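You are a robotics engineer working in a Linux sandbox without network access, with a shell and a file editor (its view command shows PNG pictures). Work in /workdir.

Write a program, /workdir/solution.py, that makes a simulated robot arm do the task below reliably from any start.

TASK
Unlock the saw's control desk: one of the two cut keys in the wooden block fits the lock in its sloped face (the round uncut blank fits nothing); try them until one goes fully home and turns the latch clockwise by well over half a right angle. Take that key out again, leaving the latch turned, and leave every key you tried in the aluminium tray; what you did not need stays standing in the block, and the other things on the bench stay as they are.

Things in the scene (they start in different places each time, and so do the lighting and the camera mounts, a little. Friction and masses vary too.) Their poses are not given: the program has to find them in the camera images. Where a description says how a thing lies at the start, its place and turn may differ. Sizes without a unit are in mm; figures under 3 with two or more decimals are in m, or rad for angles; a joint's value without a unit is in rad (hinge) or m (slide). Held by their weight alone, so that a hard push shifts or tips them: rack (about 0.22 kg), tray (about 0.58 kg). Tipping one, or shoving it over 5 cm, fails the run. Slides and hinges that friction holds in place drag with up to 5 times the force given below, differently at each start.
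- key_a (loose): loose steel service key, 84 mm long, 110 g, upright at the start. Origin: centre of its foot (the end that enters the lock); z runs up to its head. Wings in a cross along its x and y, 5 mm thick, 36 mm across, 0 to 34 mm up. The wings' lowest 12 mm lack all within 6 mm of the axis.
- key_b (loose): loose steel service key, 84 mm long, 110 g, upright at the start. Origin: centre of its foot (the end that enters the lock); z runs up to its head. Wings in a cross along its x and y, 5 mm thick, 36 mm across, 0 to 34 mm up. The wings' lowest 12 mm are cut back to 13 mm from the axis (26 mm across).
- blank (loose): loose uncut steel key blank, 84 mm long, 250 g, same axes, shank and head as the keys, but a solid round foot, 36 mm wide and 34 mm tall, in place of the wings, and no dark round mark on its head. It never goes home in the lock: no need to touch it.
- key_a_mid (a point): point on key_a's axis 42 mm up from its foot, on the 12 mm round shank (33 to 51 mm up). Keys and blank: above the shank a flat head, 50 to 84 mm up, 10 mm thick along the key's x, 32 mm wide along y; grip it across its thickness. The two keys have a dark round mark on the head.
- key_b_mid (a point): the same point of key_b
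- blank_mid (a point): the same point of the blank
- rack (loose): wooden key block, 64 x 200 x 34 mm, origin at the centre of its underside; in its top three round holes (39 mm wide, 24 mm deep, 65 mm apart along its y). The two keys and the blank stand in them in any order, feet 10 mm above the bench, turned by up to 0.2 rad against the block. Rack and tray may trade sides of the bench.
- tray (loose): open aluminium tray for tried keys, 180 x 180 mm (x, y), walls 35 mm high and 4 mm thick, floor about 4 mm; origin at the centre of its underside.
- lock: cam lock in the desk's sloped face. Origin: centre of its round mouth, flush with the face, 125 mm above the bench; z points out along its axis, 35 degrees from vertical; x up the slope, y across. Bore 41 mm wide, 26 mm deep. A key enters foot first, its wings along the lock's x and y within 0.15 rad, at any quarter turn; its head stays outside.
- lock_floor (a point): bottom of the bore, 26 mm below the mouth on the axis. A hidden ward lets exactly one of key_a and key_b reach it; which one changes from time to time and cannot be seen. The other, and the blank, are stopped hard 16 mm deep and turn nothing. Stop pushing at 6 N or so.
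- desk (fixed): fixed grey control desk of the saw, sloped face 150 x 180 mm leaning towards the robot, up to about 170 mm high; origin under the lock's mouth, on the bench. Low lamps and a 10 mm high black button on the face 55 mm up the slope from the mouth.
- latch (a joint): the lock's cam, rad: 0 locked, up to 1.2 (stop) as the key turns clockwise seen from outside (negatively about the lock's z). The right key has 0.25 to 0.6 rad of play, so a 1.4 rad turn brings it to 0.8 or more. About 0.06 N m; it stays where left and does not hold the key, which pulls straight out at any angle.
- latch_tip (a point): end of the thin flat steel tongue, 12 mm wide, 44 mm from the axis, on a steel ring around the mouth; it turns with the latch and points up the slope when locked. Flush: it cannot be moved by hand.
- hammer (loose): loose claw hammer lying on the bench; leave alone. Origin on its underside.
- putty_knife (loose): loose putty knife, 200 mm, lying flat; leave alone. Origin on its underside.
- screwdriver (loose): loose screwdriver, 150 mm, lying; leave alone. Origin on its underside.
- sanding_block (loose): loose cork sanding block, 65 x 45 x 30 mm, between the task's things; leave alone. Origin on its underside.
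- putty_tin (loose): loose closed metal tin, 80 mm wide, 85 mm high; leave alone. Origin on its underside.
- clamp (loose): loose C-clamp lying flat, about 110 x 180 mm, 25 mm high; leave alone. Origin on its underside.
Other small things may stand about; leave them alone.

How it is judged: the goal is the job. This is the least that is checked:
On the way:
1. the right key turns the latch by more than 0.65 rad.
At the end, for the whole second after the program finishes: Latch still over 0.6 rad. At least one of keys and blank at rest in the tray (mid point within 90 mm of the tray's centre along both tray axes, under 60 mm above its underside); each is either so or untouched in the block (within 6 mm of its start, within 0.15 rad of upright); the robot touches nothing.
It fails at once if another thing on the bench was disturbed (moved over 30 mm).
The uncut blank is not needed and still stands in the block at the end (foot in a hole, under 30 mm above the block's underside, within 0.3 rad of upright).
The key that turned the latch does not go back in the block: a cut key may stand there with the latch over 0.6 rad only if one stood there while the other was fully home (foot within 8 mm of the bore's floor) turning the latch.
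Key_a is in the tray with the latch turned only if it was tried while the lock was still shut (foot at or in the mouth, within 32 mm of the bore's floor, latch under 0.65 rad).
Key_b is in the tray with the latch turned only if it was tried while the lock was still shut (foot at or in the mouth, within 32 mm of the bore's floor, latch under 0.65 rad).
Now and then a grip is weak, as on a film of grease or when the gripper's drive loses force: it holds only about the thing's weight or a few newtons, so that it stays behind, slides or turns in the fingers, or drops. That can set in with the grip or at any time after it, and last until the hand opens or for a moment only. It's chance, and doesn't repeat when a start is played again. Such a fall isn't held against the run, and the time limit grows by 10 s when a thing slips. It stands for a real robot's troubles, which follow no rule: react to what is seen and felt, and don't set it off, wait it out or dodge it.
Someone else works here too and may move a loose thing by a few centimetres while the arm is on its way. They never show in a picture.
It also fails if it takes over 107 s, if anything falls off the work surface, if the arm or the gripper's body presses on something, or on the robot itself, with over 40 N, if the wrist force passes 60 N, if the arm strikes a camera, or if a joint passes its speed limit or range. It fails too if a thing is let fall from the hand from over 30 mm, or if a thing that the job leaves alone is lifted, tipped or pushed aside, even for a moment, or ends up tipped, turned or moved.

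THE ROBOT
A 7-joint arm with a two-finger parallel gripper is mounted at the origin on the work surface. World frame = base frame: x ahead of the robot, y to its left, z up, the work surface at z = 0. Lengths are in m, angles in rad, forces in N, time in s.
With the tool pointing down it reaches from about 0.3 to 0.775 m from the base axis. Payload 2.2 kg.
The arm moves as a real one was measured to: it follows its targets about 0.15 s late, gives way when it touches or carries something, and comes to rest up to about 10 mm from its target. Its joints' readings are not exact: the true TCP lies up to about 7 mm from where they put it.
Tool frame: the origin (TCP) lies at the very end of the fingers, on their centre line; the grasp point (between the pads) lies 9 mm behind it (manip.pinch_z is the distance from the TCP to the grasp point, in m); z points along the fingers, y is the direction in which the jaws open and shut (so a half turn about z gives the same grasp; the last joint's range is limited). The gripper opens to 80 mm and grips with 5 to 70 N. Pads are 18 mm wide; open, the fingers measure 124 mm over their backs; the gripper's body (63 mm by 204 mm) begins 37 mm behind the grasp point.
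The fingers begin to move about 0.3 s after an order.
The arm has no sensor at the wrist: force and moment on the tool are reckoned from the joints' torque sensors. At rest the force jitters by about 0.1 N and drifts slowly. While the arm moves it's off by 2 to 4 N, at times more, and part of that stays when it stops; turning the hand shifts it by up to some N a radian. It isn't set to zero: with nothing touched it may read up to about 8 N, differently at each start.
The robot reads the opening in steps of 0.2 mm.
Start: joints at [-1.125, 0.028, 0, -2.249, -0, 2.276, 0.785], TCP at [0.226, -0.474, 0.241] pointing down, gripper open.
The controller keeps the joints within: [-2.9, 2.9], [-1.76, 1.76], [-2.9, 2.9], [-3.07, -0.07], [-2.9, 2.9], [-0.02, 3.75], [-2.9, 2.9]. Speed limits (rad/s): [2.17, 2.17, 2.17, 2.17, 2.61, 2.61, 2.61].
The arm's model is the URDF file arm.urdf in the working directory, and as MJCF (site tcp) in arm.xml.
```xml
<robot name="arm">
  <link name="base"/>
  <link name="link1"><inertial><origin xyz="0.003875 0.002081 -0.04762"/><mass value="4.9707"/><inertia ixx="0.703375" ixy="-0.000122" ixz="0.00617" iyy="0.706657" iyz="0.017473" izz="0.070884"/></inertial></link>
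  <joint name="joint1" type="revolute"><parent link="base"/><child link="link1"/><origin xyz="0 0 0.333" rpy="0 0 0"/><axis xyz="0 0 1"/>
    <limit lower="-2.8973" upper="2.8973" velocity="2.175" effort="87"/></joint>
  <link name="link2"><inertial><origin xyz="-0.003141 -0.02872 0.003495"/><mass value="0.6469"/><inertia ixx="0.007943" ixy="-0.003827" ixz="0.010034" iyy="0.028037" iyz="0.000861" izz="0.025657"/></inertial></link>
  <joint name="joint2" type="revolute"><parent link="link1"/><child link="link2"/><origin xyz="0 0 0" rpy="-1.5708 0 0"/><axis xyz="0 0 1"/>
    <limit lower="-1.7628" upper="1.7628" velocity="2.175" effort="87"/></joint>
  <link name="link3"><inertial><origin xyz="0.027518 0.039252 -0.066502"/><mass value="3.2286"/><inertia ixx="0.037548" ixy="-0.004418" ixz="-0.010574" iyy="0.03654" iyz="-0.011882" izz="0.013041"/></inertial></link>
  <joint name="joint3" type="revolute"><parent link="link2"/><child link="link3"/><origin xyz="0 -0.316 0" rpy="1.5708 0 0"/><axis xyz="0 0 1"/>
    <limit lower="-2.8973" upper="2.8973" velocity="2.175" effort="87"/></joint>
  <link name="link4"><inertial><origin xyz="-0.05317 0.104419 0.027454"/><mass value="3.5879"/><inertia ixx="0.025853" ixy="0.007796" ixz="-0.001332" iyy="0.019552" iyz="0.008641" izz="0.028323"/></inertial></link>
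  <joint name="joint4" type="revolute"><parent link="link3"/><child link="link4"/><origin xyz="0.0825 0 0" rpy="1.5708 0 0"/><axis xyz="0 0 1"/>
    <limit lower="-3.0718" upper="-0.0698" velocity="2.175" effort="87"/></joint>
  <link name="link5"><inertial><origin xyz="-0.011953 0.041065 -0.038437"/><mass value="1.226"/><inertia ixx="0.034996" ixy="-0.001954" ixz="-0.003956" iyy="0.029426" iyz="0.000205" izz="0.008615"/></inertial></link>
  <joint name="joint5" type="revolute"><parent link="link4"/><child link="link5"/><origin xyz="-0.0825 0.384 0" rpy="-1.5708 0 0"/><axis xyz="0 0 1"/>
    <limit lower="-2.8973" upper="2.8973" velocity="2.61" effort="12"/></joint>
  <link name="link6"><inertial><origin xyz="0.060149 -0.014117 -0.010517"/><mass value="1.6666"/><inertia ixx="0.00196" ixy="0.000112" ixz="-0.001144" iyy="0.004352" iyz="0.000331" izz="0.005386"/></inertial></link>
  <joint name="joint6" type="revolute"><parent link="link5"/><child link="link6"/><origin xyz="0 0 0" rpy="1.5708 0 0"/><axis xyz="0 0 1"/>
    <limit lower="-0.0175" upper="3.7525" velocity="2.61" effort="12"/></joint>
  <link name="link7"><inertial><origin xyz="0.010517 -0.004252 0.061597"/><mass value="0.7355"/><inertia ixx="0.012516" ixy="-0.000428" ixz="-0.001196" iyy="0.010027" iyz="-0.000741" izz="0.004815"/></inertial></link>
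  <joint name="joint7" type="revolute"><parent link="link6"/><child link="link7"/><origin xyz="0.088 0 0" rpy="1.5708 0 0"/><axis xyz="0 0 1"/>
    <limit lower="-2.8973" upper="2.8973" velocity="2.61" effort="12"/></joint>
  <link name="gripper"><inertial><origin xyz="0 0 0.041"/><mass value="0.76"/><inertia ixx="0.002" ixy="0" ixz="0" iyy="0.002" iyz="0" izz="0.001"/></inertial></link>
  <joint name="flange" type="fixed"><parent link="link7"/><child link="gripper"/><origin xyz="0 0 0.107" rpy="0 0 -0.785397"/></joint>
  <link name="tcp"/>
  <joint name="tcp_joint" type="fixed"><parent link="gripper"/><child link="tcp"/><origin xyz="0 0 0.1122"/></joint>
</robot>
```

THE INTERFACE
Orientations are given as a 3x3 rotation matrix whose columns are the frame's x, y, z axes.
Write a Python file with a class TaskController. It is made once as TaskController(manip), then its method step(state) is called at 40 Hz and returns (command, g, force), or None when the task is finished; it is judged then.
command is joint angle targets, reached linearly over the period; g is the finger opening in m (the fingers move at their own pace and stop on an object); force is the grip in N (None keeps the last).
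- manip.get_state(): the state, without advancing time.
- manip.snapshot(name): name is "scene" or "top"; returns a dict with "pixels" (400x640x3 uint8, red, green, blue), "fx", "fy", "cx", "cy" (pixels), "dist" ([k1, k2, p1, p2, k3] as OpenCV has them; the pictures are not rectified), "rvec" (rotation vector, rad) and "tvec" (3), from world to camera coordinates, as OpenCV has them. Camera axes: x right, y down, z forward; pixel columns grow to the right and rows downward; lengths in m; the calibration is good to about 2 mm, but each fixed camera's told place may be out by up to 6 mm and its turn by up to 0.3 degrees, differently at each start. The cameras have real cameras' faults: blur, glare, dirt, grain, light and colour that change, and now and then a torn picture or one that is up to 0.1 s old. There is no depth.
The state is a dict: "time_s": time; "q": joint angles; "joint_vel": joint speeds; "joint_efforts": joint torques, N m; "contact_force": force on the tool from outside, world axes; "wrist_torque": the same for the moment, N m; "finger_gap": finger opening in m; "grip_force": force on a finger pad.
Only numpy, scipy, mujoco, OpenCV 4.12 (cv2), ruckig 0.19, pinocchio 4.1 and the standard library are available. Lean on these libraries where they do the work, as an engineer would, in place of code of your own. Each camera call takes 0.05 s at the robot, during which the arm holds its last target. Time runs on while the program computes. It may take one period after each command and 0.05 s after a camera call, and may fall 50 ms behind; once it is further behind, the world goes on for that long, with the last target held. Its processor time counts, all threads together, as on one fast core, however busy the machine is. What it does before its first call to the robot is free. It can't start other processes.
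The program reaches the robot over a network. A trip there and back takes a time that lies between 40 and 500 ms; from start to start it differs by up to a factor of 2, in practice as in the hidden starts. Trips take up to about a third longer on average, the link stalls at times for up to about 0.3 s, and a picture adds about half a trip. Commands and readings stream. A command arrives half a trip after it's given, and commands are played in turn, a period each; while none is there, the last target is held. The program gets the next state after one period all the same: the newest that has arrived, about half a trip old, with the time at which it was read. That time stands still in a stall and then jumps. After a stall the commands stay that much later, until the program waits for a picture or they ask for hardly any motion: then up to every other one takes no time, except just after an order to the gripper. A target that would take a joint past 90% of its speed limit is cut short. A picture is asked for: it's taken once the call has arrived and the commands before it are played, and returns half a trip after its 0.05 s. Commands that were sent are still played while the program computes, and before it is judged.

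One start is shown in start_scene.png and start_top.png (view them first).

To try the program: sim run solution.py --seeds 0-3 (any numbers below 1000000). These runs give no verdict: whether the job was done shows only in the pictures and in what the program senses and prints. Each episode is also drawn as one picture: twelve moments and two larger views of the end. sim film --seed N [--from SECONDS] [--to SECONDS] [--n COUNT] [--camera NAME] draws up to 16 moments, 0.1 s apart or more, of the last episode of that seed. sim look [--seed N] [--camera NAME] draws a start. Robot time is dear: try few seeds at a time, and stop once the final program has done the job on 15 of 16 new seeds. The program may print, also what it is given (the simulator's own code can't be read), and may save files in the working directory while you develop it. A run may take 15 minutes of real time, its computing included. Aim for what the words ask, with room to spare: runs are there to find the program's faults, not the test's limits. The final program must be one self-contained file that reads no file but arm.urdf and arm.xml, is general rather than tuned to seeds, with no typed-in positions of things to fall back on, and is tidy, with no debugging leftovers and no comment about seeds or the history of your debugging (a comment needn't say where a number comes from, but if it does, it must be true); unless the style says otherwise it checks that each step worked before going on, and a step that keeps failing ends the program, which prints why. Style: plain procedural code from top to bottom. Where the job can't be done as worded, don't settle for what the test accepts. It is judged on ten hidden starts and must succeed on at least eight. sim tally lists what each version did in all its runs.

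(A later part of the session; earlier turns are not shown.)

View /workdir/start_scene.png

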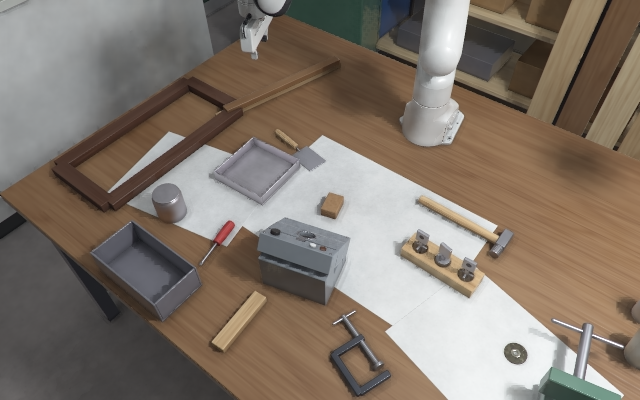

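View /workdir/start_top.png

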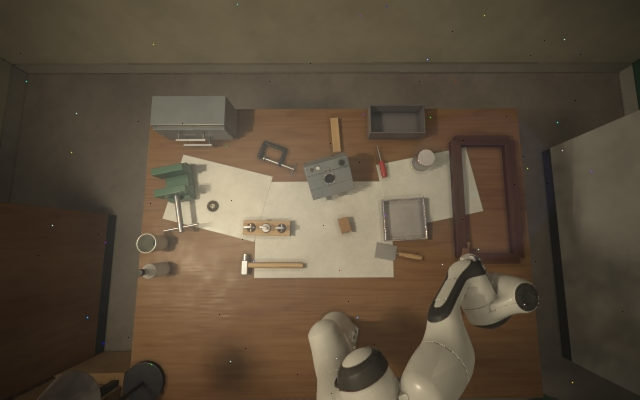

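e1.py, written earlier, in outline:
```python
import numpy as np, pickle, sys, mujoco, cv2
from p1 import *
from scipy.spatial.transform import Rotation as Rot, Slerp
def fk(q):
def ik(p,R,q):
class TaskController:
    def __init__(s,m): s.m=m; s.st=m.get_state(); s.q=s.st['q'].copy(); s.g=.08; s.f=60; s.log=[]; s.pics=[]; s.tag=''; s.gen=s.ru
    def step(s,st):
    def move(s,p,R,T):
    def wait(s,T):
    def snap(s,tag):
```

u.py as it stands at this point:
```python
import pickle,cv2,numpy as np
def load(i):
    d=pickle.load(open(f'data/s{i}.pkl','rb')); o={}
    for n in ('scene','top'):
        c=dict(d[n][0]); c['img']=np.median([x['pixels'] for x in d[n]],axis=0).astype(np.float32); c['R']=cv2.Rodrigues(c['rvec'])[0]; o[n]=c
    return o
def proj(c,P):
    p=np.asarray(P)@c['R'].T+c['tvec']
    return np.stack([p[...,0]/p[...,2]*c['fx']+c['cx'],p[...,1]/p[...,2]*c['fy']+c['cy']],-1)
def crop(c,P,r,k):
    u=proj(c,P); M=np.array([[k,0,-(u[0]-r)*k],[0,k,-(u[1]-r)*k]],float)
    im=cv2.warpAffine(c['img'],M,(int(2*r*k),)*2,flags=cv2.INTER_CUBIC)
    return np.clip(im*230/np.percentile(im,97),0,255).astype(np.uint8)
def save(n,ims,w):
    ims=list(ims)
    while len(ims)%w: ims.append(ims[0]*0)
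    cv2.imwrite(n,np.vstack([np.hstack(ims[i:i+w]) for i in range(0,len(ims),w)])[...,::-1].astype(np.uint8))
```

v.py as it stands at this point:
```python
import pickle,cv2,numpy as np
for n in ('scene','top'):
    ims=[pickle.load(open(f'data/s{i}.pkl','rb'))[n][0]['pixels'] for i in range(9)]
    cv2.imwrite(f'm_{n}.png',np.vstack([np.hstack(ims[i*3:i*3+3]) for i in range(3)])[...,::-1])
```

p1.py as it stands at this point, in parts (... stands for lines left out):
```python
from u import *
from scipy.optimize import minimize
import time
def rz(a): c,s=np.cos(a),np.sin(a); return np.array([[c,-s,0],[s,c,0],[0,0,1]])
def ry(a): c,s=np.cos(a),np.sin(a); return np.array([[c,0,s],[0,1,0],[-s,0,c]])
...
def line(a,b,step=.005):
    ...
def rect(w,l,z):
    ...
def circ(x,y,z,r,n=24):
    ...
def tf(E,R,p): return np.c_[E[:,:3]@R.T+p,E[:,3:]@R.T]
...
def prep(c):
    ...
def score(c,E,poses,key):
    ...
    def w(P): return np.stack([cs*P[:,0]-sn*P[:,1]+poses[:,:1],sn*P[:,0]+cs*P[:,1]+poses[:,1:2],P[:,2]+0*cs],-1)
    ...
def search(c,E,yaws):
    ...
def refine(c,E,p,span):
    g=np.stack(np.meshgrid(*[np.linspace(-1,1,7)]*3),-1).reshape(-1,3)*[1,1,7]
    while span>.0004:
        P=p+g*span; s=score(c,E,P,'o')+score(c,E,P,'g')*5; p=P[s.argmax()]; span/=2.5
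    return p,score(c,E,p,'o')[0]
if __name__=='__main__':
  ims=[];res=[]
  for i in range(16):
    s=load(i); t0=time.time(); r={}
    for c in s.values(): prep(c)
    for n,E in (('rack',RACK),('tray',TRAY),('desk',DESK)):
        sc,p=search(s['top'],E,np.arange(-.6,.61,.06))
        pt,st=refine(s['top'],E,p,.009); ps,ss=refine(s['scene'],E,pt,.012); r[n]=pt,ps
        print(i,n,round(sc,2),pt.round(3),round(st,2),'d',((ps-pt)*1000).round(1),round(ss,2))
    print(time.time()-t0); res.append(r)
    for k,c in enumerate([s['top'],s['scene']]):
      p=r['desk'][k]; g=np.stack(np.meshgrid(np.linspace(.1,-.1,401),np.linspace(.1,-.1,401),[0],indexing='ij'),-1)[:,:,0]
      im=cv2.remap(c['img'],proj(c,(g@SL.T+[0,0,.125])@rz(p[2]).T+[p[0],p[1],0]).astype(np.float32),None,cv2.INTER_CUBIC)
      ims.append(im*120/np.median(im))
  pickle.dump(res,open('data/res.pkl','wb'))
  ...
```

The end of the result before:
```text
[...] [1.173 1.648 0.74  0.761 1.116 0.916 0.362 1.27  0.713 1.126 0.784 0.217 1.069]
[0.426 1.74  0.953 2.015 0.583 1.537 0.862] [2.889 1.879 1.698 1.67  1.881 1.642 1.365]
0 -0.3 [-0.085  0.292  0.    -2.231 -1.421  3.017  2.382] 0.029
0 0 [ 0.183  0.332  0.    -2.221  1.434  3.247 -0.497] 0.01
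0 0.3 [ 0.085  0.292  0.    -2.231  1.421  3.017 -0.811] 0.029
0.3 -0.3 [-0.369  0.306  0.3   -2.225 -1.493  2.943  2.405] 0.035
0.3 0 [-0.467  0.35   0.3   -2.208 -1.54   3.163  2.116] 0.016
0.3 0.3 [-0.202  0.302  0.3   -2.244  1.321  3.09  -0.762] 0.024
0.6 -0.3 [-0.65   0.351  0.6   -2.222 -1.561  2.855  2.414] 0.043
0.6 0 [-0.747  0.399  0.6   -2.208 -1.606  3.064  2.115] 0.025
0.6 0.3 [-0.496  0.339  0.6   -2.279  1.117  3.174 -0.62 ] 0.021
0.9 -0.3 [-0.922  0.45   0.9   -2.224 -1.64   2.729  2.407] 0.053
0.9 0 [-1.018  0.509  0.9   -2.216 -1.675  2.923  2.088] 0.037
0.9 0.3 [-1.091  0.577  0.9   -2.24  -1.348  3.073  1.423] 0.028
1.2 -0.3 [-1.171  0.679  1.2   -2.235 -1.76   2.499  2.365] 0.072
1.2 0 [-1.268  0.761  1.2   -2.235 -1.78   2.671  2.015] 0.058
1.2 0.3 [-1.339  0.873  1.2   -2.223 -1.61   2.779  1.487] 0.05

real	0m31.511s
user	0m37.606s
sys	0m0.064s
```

```bash
cd /workdir; cat > p2.py <<'E'
from e1 import *
import itertools
def box(lo,hi,step=.002):
    lo,hi=np.minimum(lo,hi),np.maximum(lo,hi)
    c=[np.where(k,hi,lo) for k in itertools.product((0,1),repeat=3)]
    return np.vstack([line(a,b,step) for a,b in itertools.combinations(c,2) if (a!=b).sum()==1])
ims=[]
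for t in 'above around hover hover90'.split():
    _,st,o=pickle.load(open(f'data/e1_{t}.pkl','rb')); p,R=fk(st['q']); g=st['finger_gap']/2
    c=o['scene']; c['img']=c['pixels'].astype(np.float32)
    r,k=36,12; P=p-R[:,2]*.015; im=crop(c,P,r,k); ims.append(im.copy())
    E=np.vstack([box([-.0088,s*g,-.018],[.0088,s*(g+.006),0]) for s in (1,-1)]+[box([-.0105,s*(g+.012),-.046],[.0105,s*(g+.024),-.0459]) for s in (1,-1)]+[box([-.02,-.1,-.1],[.02,.1,-.046],.004)])
    for u in (proj(c,tf(E,R,p)[:,:3])-proj(c,P)+r)*k: cv2.circle(im,tuple(int(x) for x in u),1,(0,255,0),-1)
    ims.append(im)
save('a.png',ims[:4],2);save('b.png',ims[4:],2)
E
python p2.py
```

View /workdir/a.png

View /workdir/b.png

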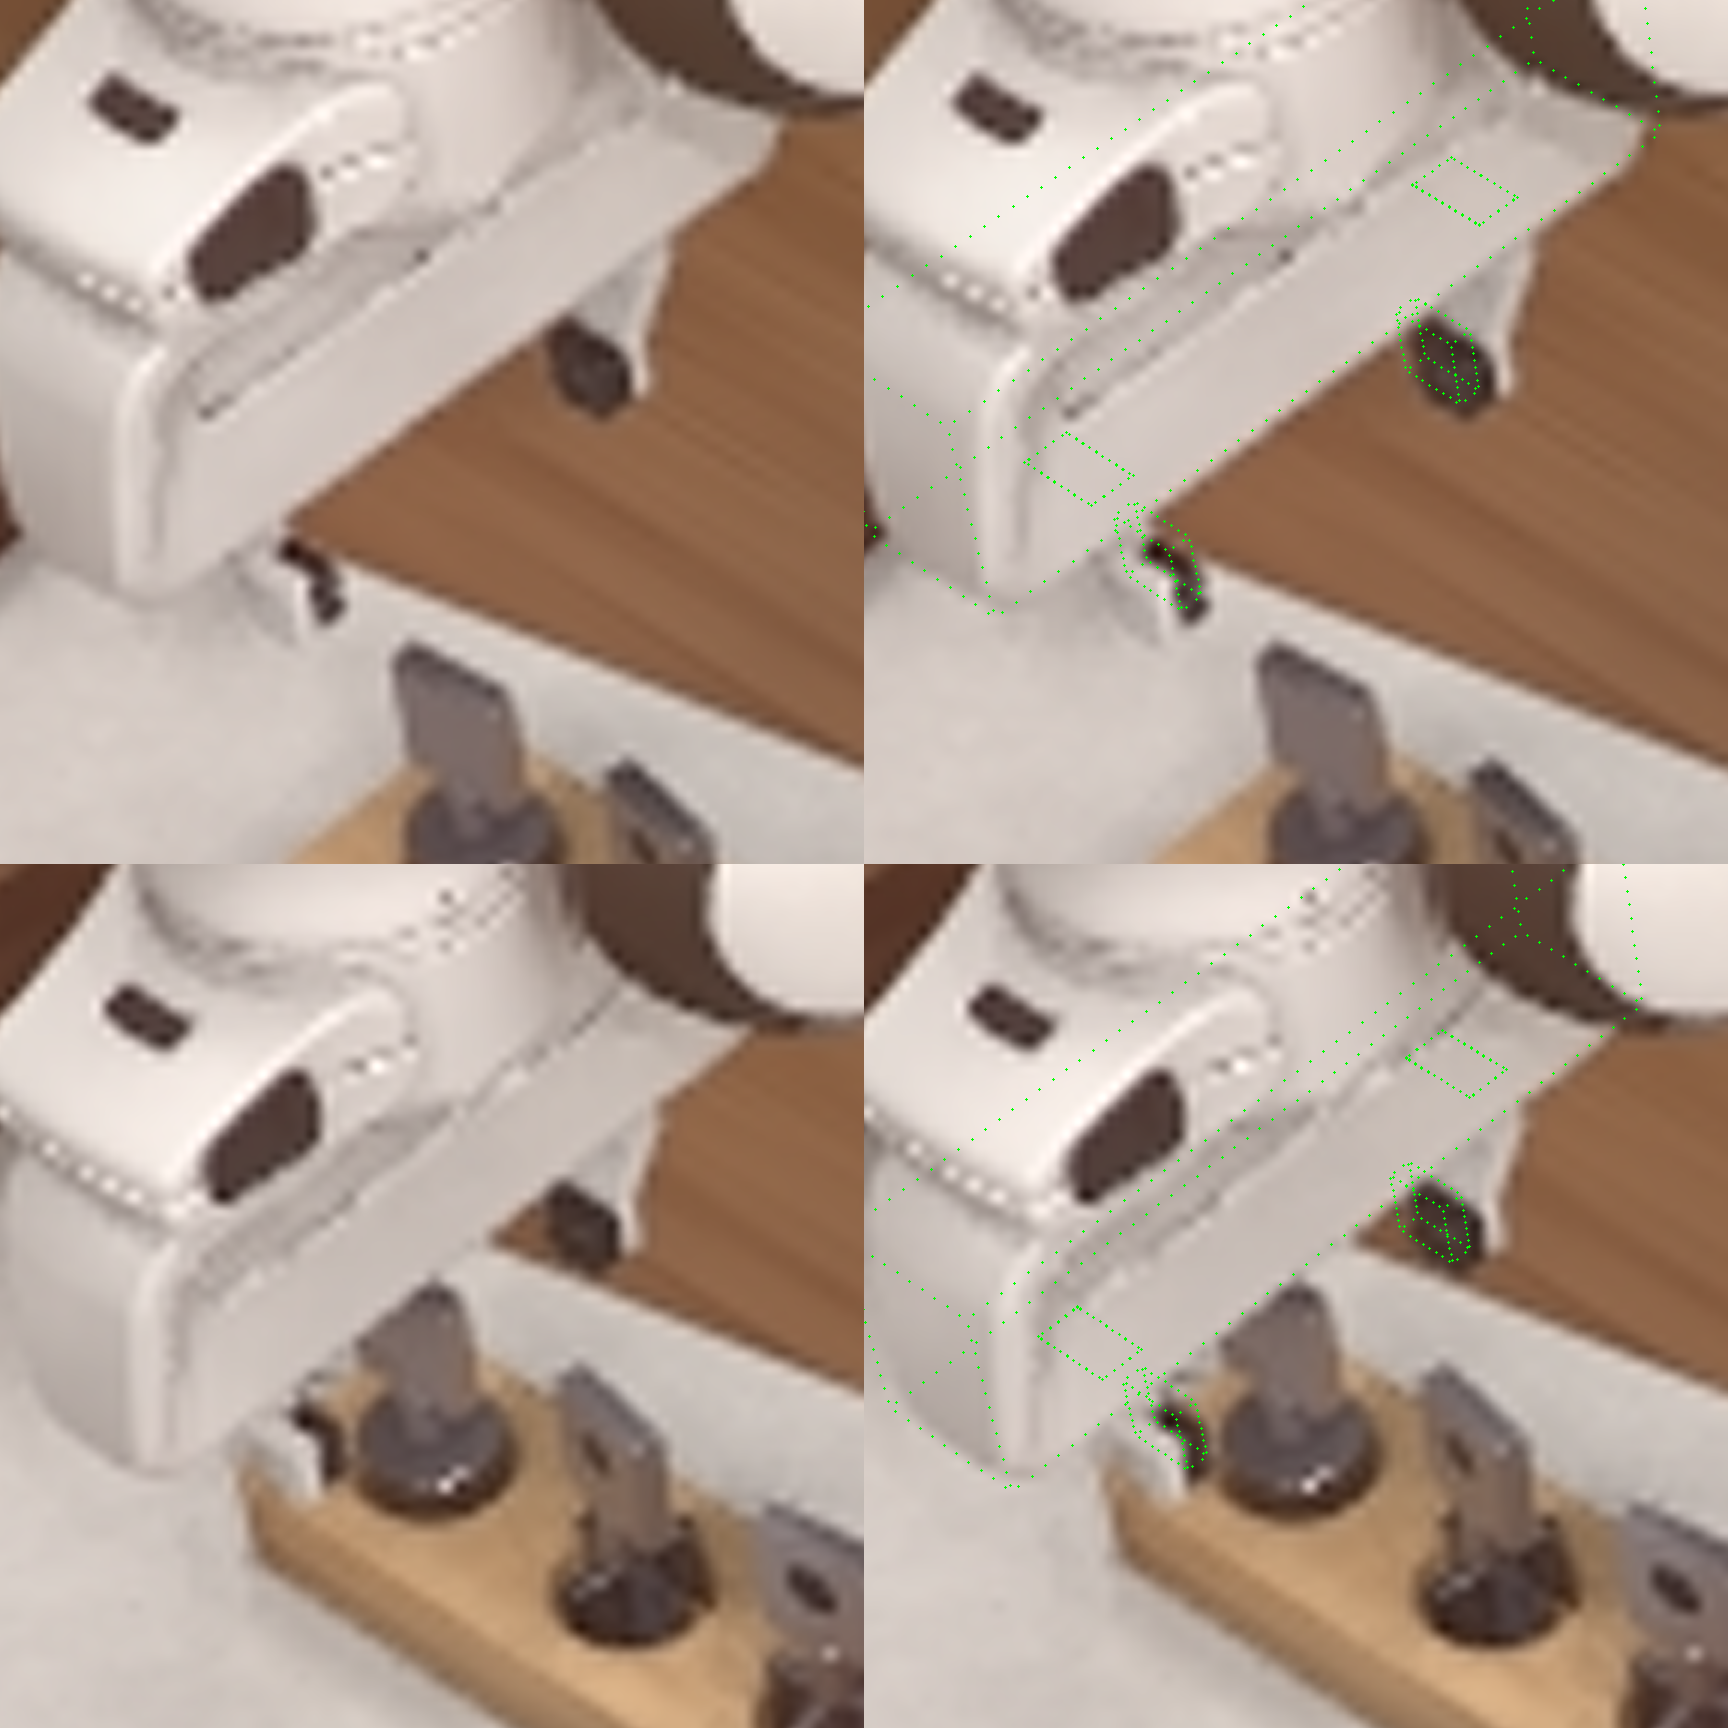

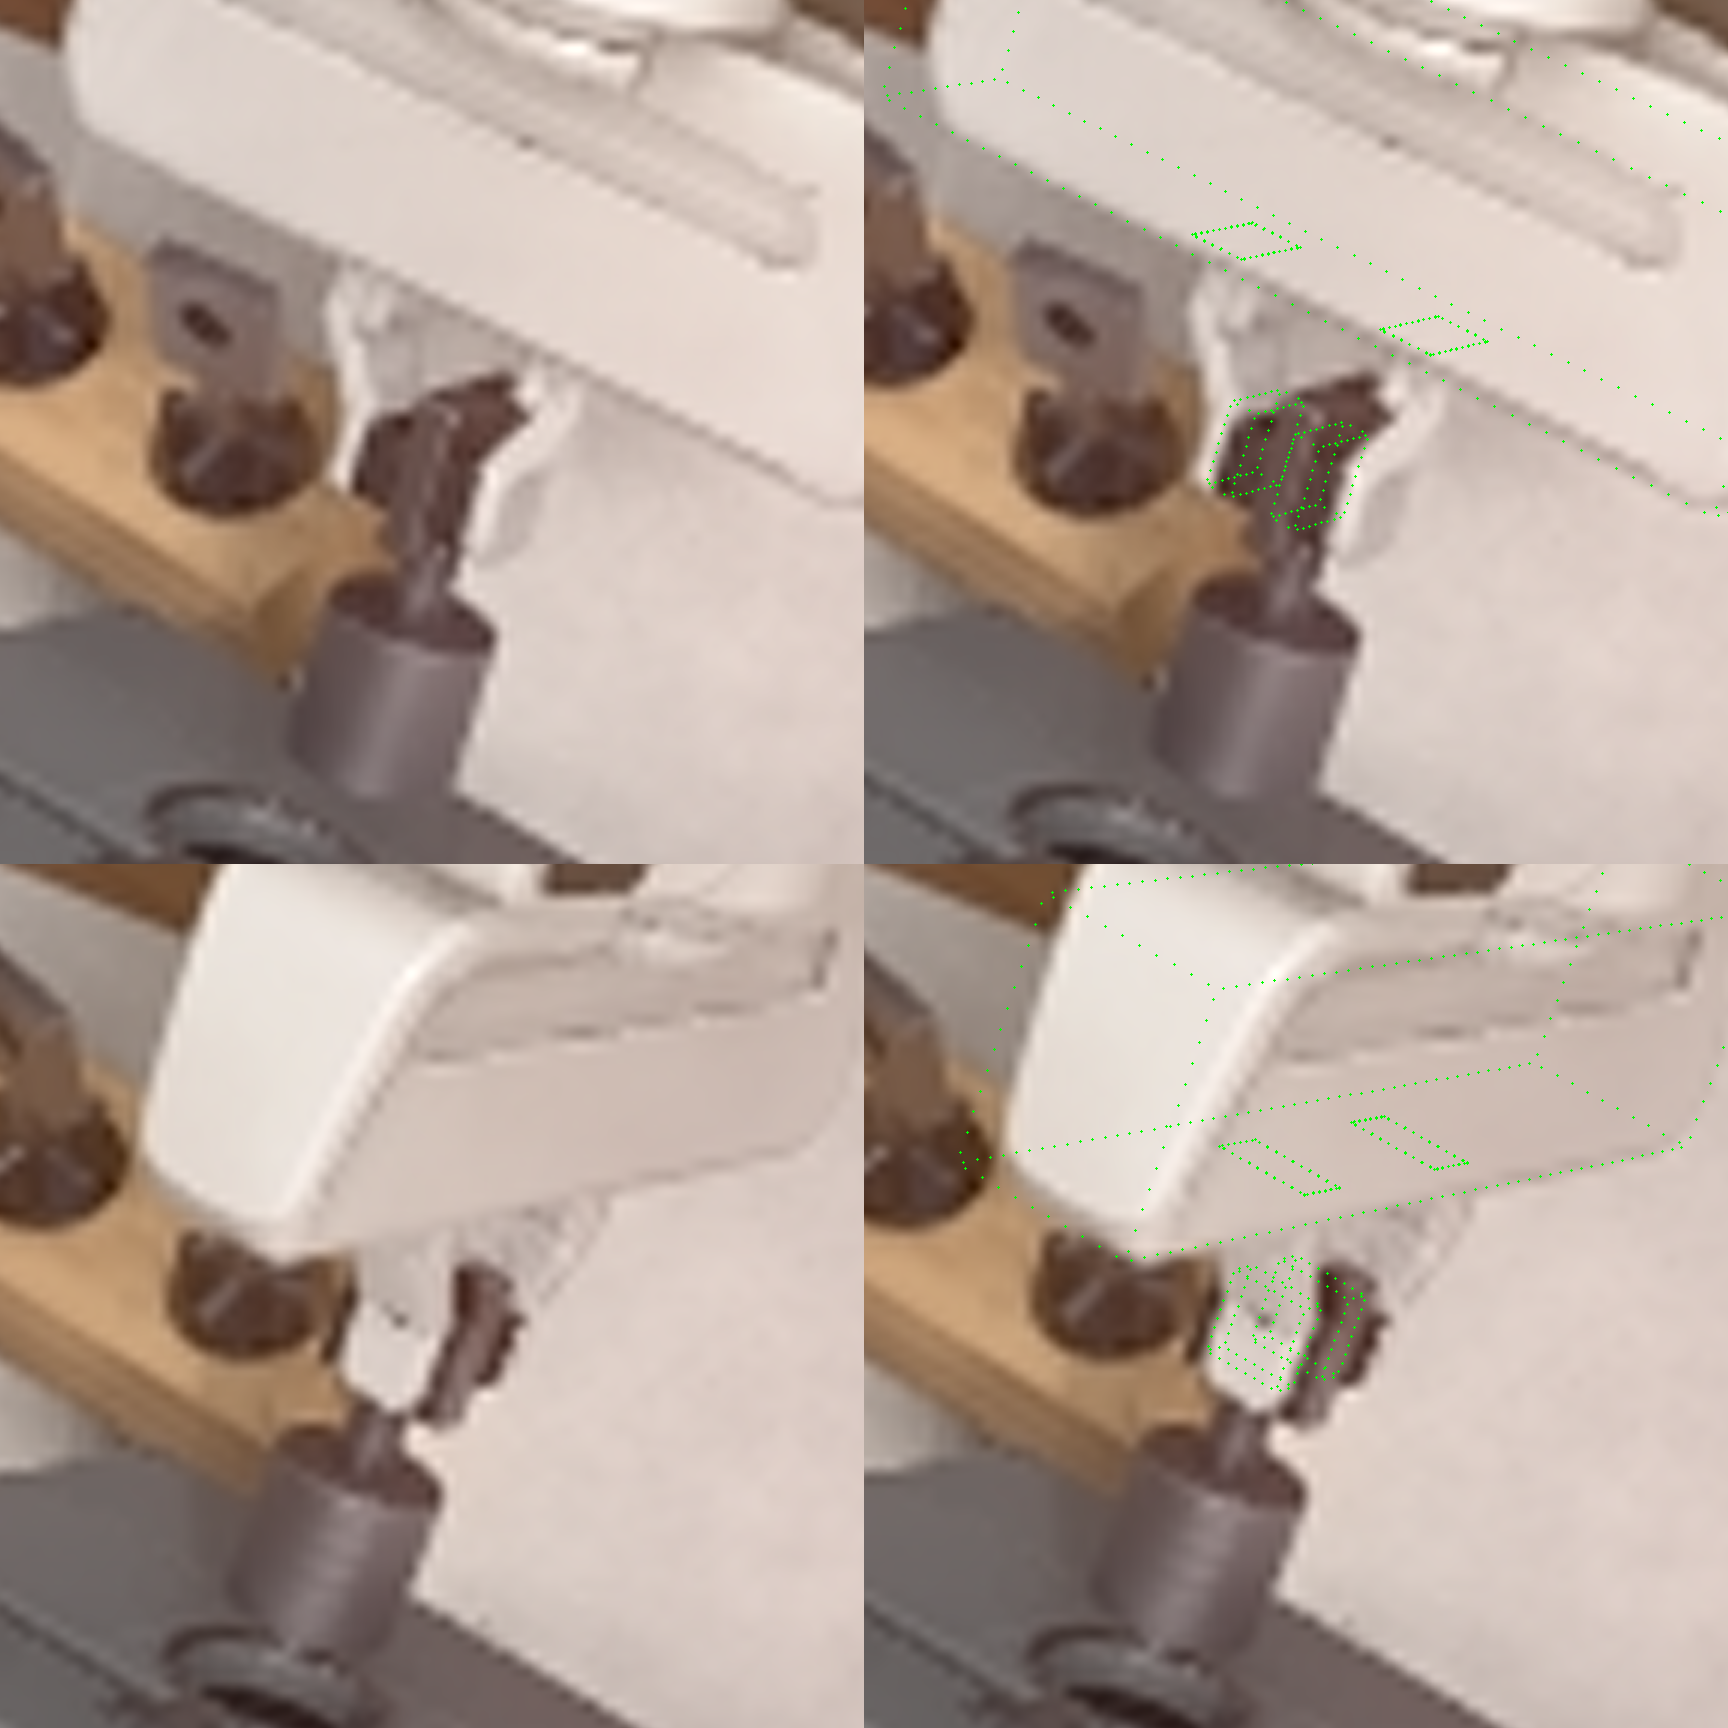

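```bash
cd /workdir; cat > part_geo.py <<'E'
"""Unlock the saw's control desk: try the cut keys in the lock and leave them in the tray."""
import itertools
import os
from types import SimpleNamespace

import cv2
import mujoco
import numpy as np
from scipy.spatial.transform import Rotation

cv2.setNumThreads(1)
inv = np.linalg.inv
norm = np.linalg.norm


# ---------------------------------------------------------------- poses (4x4, may be stacked)

def pose(x=0.0, y=0.0, z=0.0, rx=0.0, ry=0.0, rz=0.0):
    x, y, z, rx, ry, rz = np.broadcast_arrays(x, y, z, rx, ry, rz)
    T = np.zeros(x.shape + (4, 4))
    T[..., :3, :3] = Rotation.from_euler("xyz", np.stack([rx, ry, rz], -1)).as_matrix()
    T[..., :, 3] = np.stack([x, y, z, np.ones(x.shape)], -1)
    return T


def apply(T, points):
    return points @ np.swapaxes(T[..., :3, :3], -1, -2) + T[..., None, :3, 3]


def yaw_of(T):
    return np.arctan2(-T[0, 1], T[1, 1])


# ---------------------------------------------------------------- shapes of the things
# A shape has edges (rows of two close points along an edge) and boxes that hide what lies behind.

def segment(a, b, step):
    a, b = np.array(a, float), np.array(b, float)
    count = max(2, int(norm(b - a) / step))
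    points = a + np.outer((np.arange(count) + 0.5) / count, b - a)
    return np.stack([points, points + 1e-3 * (b - a) / norm(b - a)], 1)


def circle(x, y, z, radius, count):
    angle = np.arange(count)[:, None] * 2 * np.pi / count + [0, 0.02]
    return np.stack([x + radius * np.cos(angle), y + radius * np.sin(angle), z + 0 * angle], -1)


def box(xs, ys, zs):
    return np.sort([xs, ys, zs]).T


def shape(boxes, step, edges=(), screens=()):
    """The edges of the boxes and further edges; screens hide things but show no edges."""
    edges = list(edges)
    for b in boxes:
        corners = np.array(list(itertools.product(*b.T)))
        edges += [segment(p, q, step) for p, q in itertools.combinations(corners, 2) if (p != q).sum() == 1]
    return SimpleNamespace(edges=np.vstack(edges), boxes=np.array([*boxes, *screens]))


def key_shape(foot_spans):
    thick = (-0.0025, 0.0025)
    spans = [((-0.018, 0.018), (0.012, 0.034))] + [(span, (0, 0.012)) for span in foot_spans]
    wings = [box(s, thick, z) for s, z in spans] + [box(thick, s, z) for s, z in spans]
    shank = box((-0.005, 0.005), (-0.005, 0.005), (0.034, 0.05))
    head = box((-0.005, 0.005), (-0.016, 0.016), (0.05, 0.084))
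    key = shape(wings + [shank, head], 0.002)
    seam = np.isclose(key.edges[:, :, 2], 0.012).all(1)
    key.edges = key.edges[~seam]
    return key


def hand_shape(gap):
    pads, fingers, palm = [], [], []
    for s in (-1, 1):
        pads.append(box((-0.0088, 0.0088), (s * gap / 2, s * (gap / 2 + 0.0045)), (-0.018, 0)))
        fingers.append(box((-0.0092, 0.0092), (s * (gap / 2 + 0.004), s * (gap / 2 + 0.014)), (-0.02, 0.0004)))
        fingers.append(box((-0.01, 0.01), (s * (gap / 2 + 0.008), s * (gap / 2 + 0.02)), (-0.046, -0.02)))
        palm.append(segment((s * 0.0165, -0.09, -0.046), (s * 0.0165, 0.09, -0.046), 0.008))
    body = box((-0.0165, 0.0165), (-0.1, 0.1), (-0.11, -0.046))
    return shape(pads, 0.0015, palm, fingers + [body])


HOLES = (-0.065, 0.0, 0.065)
KEY_FOOT_Z = 0.010
RACK = shape([box((-0.032, 0.032), (-0.1, 0.1), (0, 0.034))], 0.006,
             [circle(0, y, 0.034, 0.0195, 20) for y in HOLES],
             [box((-0.012, 0.012), (y - 0.018, y + 0.018), (0.036, 0.094)) for y in HOLES])
TRAY = shape([box(*sides[::order], (0, 0.035)) for order in (1, -1)
              for sides in ([(-0.09, 0.09), (0.086, 0.09)], [(-0.09, 0.09), (-0.09, -0.086)])], 0.012)
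DESK_TO_LOCK = pose(z=0.125, ry=-np.radians(35))
FACE = shape([], 0, [segment((x, -0.09, 0), (x, 0.09, 0), 0.005) for x in (-0.075, 0.075)]
             + [segment((-0.075, y, 0), (0.075, y, 0), 0.005) for y in (-0.09, 0.09)]
             + [circle(0, 0, 0, 0.0205, 24), circle(0.055, 0.035, 0.003, 0.008, 16),
                circle(0.055, 0.06, 0.003, 0.008, 12)])
DESK = SimpleNamespace(edges=apply(DESK_TO_LOCK, FACE.edges), boxes=[])
KEYS = (key_shape([(0.006, 0.018), (-0.018, -0.006)]), key_shape([(-0.013, 0.013)]))


# ---------------------------------------------------------------- seeing

def edge_field(image):
    """Per pixel, the direction of the colour edge (as a doubled angle) times its local prominence."""
    smooth = np.sqrt(cv2.GaussianBlur(image, (0, 0), 0.6) + 10)
    gx, gy = cv2.Scharr(smooth, -1, 1, 0, scale=1 / 32), cv2.Scharr(smooth, -1, 0, 1, scale=1 / 32)
    mean = np.full((1, 3), 1 / 3)
    a, b = cv2.transform(gx * gx - gy * gy, mean), cv2.transform(2 * gx * gy, mean)
    size = np.sqrt(cv2.magnitude(a, b)) + 1e-4
    usual = cv2.blur(size, (31, 31)) + 0.02
    gain = 1 / (size * (size + 2 * usual))
    return cv2.merge([a * gain, b * gain])


def make_view(shots):
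    shot = shots[0]
    image = np.median([s["pixels"] for s in shots], 0) if len(shots) > 1 else shot["pixels"]
    image = image.astype(np.float32)
    R = cv2.Rodrigues(np.asarray(shot["rvec"], float))[0]
    return SimpleNamespace(image=image, field=edge_field(image), R=R, t=np.asarray(shot["tvec"]),
                           eye=-R.T @ shot["tvec"], dist=np.asarray(shot["dist"]),
                           focal=np.array([shot["fx"], shot["fy"]]), centre=np.array([shot["cx"], shot["cy"]]))


def project(view, points):
    p = (points.reshape(-1, 3) @ view.R.T + view.t)
    x, y = p[:, 0] / p[:, 2], p[:, 1] / p[:, 2]
    if view.dist.any():
        k1, k2, p1, p2, k3 = view.dist
        r2 = x * x + y * y
        radial = 1 + r2 * (k1 + r2 * (k2 + r2 * k3))
        x, y = (x * radial + 2 * p1 * x * y + p2 * (r2 + 2 * x * x),
                y * radial + 2 * p2 * x * y + p1 * (r2 + 2 * y * y))
    pixels = np.stack([x * view.focal[0] + view.centre[0], y * view.focal[1] + view.centre[1]], -1)
    return pixels.reshape(points.shape[:-1] + (2,)).astype(np.float32)


def sample(view, layer, points):
    """Values of an image layer at a 2-D array of world points."""
    return cv2.remap(layer, project(view, points), None, cv2.INTER_CUBIC)


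def unhidden(view, points, blockers):
    """Which world points the camera sees past the (shape, pose) blockers."""
    seen = np.ones(len(points), bool)
    for thing, T in blockers:
        local = apply(inv(T), points)
        ray = apply(inv(T), view.eye[None]) - local + 1e-9
        for low, high in thing.boxes:
            a, b = (low + 2e-4 - local) / ray, (high - 2e-4 - local) / ray
            seen &= np.maximum(np.minimum(a, b).max(1), 0) > np.maximum(a, b).min(1)
    return seen


def visible_edges(view, thing, T, blockers=()):
    return thing.edges[unhidden(view, apply(T, thing.edges[:, 0]), [(thing, T), *blockers])]


def edge_support(view, edges, poses, field=None):
    """For each of the stacked poses and each edge point: how clearly the picture has that edge."""
    here = project(view, apply(poses, edges[:, 0]))
    along = project(view, apply(poses, edges[:, 1])) - here
    tx, ty = along[..., 0], along[..., 1]
    f = cv2.remap(view.field if field is None else field, here, None, cv2.INTER_CUBIC)
    return (f[..., 0] * (ty * ty - tx * tx) - 2 * f[..., 1] * tx * ty) / (tx * tx + ty * ty + 1e-9)


def fit(view, thing, place, spans, steps, blockers=(), start=None):
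    """Coarse-to-fine grid search for the parameters of place(*parameters) that best match the picture."""
    best = np.zeros(len(spans)) if start is None else np.array(start, float)
    spans, steps = np.array(spans, float), np.array(steps, float)
    for _ in range(4):
        edges = visible_edges(view, thing, place(*best), blockers)
        if len(edges) < 10:
            return best, 0.0
        axes = [np.arange(-round(s / d), round(s / d) + 1) * d for s, d in zip(spans, steps)]
        grid = best + np.array(list(itertools.product(*axes)))
        scores = edge_support(view, edges, place(*grid.T)).mean(1)
        best, spans, steps = grid[scores.argmax()], steps, steps / 2
    return best, scores.max()


def fit_on_bench(view, thing, T, reach=0.012, blockers=()):
    found, score = fit(view, thing, lambda x, y, a: T @ pose(x, y, rz=a),
                       (reach, reach, 0.06), (0.003, 0.003, 0.03), blockers)
    return T @ pose(found[0], found[1], rz=found[2]), score


def search_bench(views, thing, centre, reach):
    """Rough pose of a thing that stands within reach (x, y) of centre, by template matching in plan view."""
    cell, half = 0.004, 38
    xs, ys = (c + cell * np.arange(-int(r / cell) - half, int(r / cell) + half + 1) for c, r in zip(centre, reach))
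    height = thing.edges[:, 0, 2].mean()
    plane = np.stack(np.meshgrid(xs, ys, height, indexing="ij"), -1)[:, :, 0]
    fields = [edge_field(sample(view, view.image, plane)) for view in views]
    best_score, best = -np.inf, None
    for yaw in np.arange(-0.78, 0.79, 0.06):
        T = pose(*centre, rz=yaw)
        total = 0
        for view, field in zip(views, fields):
            edges = apply(T, visible_edges(view, thing, T))
            flat = view.eye + (edges - view.eye) * (view.eye[2] - height) / (view.eye[2] - edges[..., 2:])
            tx, ty = (flat[:, 1, :2] - flat[:, 0, :2]).T
            cells = np.clip(np.round((flat[:, 0, :2] - centre) / cell).astype(int) + half, 0, 2 * half)
            template = np.zeros((2 * half + 1, 2 * half + 1, 2), np.float32)
            np.add.at(template, tuple(cells.T), np.c_[tx * tx - ty * ty, -2 * tx * ty] / (tx * tx + ty * ty)[:, None])
            match = cv2.matchTemplate(field, cv2.GaussianBlur(template, (0, 0), 0.6), cv2.TM_CCORR) / len(edges)
            # The cameras disagree by some millimetres, so all but the first may match a little aside.
            total = total + (match if view is views[0] else cv2.dilate(match, np.ones((7, 7))))
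        i, j = np.unravel_index(total.argmax(), total.shape)
        if total[i, j] > best_score:
            best_score, best = total[i, j], pose(xs[i + half], ys[j + half], rz=yaw)
    return best
E
cat > t1.py <<'E'
from part_geo import *
import pickle,time
from u import save
np.set_printoptions(linewidth=200,suppress=True,precision=3)
def crop(v,P,r,k,pts=None):
    u=project(v,np.array(P)); M=np.array([[k,0,-(u[0]-r)*k],[0,k,-(u[1]-r)*k]],float)
    im=cv2.warpAffine(v.image,M,(int(2*r*k),)*2,flags=cv2.INTER_CUBIC); im=np.clip(im*230/np.percentile(im,97),0,255).astype(np.uint8)
    if pts is not None:
        for w in (project(v,pts)-u+r)*k: cv2.circle(im,(int(w[0]),int(w[1])),1,(0,255,0),-1)
    return im
if __name__=='__main__':
  ims=[];R=[]
  for i in range(16):
    d=pickle.load(open(f'data/s{i}.pkl','rb')); t0=time.process_time()
    V=[make_view(d[n]) for n in ('scene','top')]; o=''; r={}
    for n,th in (('rack',RACK),('tray',TRAY),('desk',DESK)):
        T=search_bench(V,th,(.55,0),(.25,.45)); A,a=fit_on_bench(V[0],th,T); B,b=fit_on_bench(V[1],th,A,.018); r[n]=A,B
        o+=f' | {n} {A[:2,3]} {a:.2f} {b:.2f} {((A-B)[:2,3]*1e3).round(1)} {yaw_of(A)-yaw_of(B):.3f}'
    print(i,o,round(time.process_time()-t0,2)); R.append(r)
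    ims.append(crop(V[0],r['rack'][0][:3,3]+[0,0,.04],50,4.5,apply(r['rack'][0],visible_edges(V[0],RACK,r['rack'][0])[:,0])))
  save('a.png',ims,4); pickle.dump(R,open('data/res.pkl','wb'))
E
python t1.py
```

View /workdir/a.png

```text
0  | rack [0.417 0.347] 0.47 0.36 [-14.9  -1.1] 0.030 | tray [ 0.454 -0.279] 0.28 0.36 [ 0.3 -3.8] 0.056 | desk [0.624 0.038] 0.55 0.59 [-13.9  -2.5] 0.000 1.58
1  | rack [ 0.46  -0.274] 0.38 0.38 [10.7 -4.8] 0.008 | tray [0.464 0.292] 0.37 0.35 [ 7.4 -2.2] 0.034 | desk [0.683 0.022] 0.50 0.55 [ 8.5 -4.9] 0.000 1.67
2  | rack [0.56  0.313] 0.52 0.29 [-5.7  5.5] -0.004 | tray [ 0.551 -0.321] 0.31 0.32 [-1.1 16.6] -0.030 | desk [0.617 0.008] 0.47 0.46 [-7.   4.7] 0.011 1.67
3  | rack [ 0.523 -0.255] 0.48 0.32 [2.5 3.4] 0.026 | tray [0.538 0.33 ] 0.37 0.41 [3.9 6.1] 0.023 | desk [ 0.65  -0.056] 0.42 0.41 [0.2 3. ] 0.011 1.67
4  | rack [0.463 0.296] 0.48 0.35 [-1.4  3.9] 0.011 | tray [ 0.543 -0.253] 0.22 0.35 [19.1 18.9] 0.000 | desk [ 0.654 -0.052] 0.56 0.52 [ 0.5 -1.3] 0.019 1.65
5  | rack [ 0.532 -0.31 ] 0.41 0.32 [ 5.4 -6.9] 0.008 | tray [0.565 0.287] 0.38 0.38 [-0.7 -3. ] 0.015 | desk [0.673 0.032] 0.52 0.58 [ 2.8 -2.9] 0.011 1.66
6  | rack [0.536 0.344] 0.37 0.34 [7.7 3.5] 0.011 | tray [ 0.482 -0.242] 0.28 0.29 [-0.6 13.9] 0.038 | desk [ 0.649 -0.043] 0.53 0.47 [6.1 0.9] 0.004 1.66
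7  | rack [0.533 0.303] 0.43 0.36 [-0.7  6.7] -0.015 | tray [ 0.474 -0.249] 0.33 0.32 [-7.7  2.3] 0.004 | desk [ 0.621 -0.021] 0.38 0.43 [-3.7  4.5] 0.000 1.66
8  | rack [0.494 0.316] 0.40 0.36 [7.2 0.8] -0.007 | tray [ 0.503 -0.329] 0.30 0.35 [ 9.9 -7.5] -0.022 | desk [0.604 0.001] 0.49 0.56 [4.4 0.7] 0.019 1.65
9  | rack [0.491 0.361] 0.41 0.37 [-9.6  3.4] 0.007 | tray [ 0.496 -0.311] 0.30 0.42 [4.  9.5] 0.008 | desk [0.657 0.049] 0.51 0.56 [-8.7  3. ] 0.008 1.67
10  | rack [0.556 0.286] 0.40 0.33 [2.5 5.6] -0.004 | tray [ 0.532 -0.325] 0.26 0.33 [16.1 11.4] 0.041 | desk [ 0.633 -0.018] 0.57 0.60 [2.2 5.8] 0.000 1.67
11  | rack [0.439 0.206] 0.44 0.27 [ 4.7 -2.2] 0.004 | tray [ 0.453 -0.318] 0.27 0.26 [  0.3 -12.6] 0.004 | desk [ 0.654 -0.06 ] 0.58 0.54 [ 3.9 -3.5] 0.004 1.66
12  | rack [0.53  0.331] 0.49 0.39 [ 6.3 -1.3] 0.008 | tray [ 0.504 -0.244] 0.29 0.38 [ 5.4 -7.9] -0.011 | desk [0.573 0.015] 0.42 0.43 [ 3.1 -3.3] 0.019 1.65
13  | rack [0.539 0.312] 0.51 0.37 [-4.9 -0.7] 0.000 | tray [ 0.444 -0.316] 0.34 0.39 [-5.  -0.6] -0.019 | desk [0.671 0.013] 0.54 0.56 [-7.5 -2.5] 0.004 1.67
14  | rack [ 0.56  -0.304] 0.39 0.34 [4.2 1.3] 0.019 | tray [0.569 0.302] 0.31 0.34 [2.3 8.2] -0.034 | desk [ 0.672 -0.042] 0.42 0.41 [1.5 0. ] 0.019 1.66
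15  | rack [0.499 0.22 ] 0.46 0.31 [3.8 2.9] -0.004 | tray [ 0.461 -0.323] 0.36 0.50 [1.2 1.1] -0.004 | desk [0.588 0.017] 0.48 0.41 [-1.1  0.5] 0.015 1.67
```

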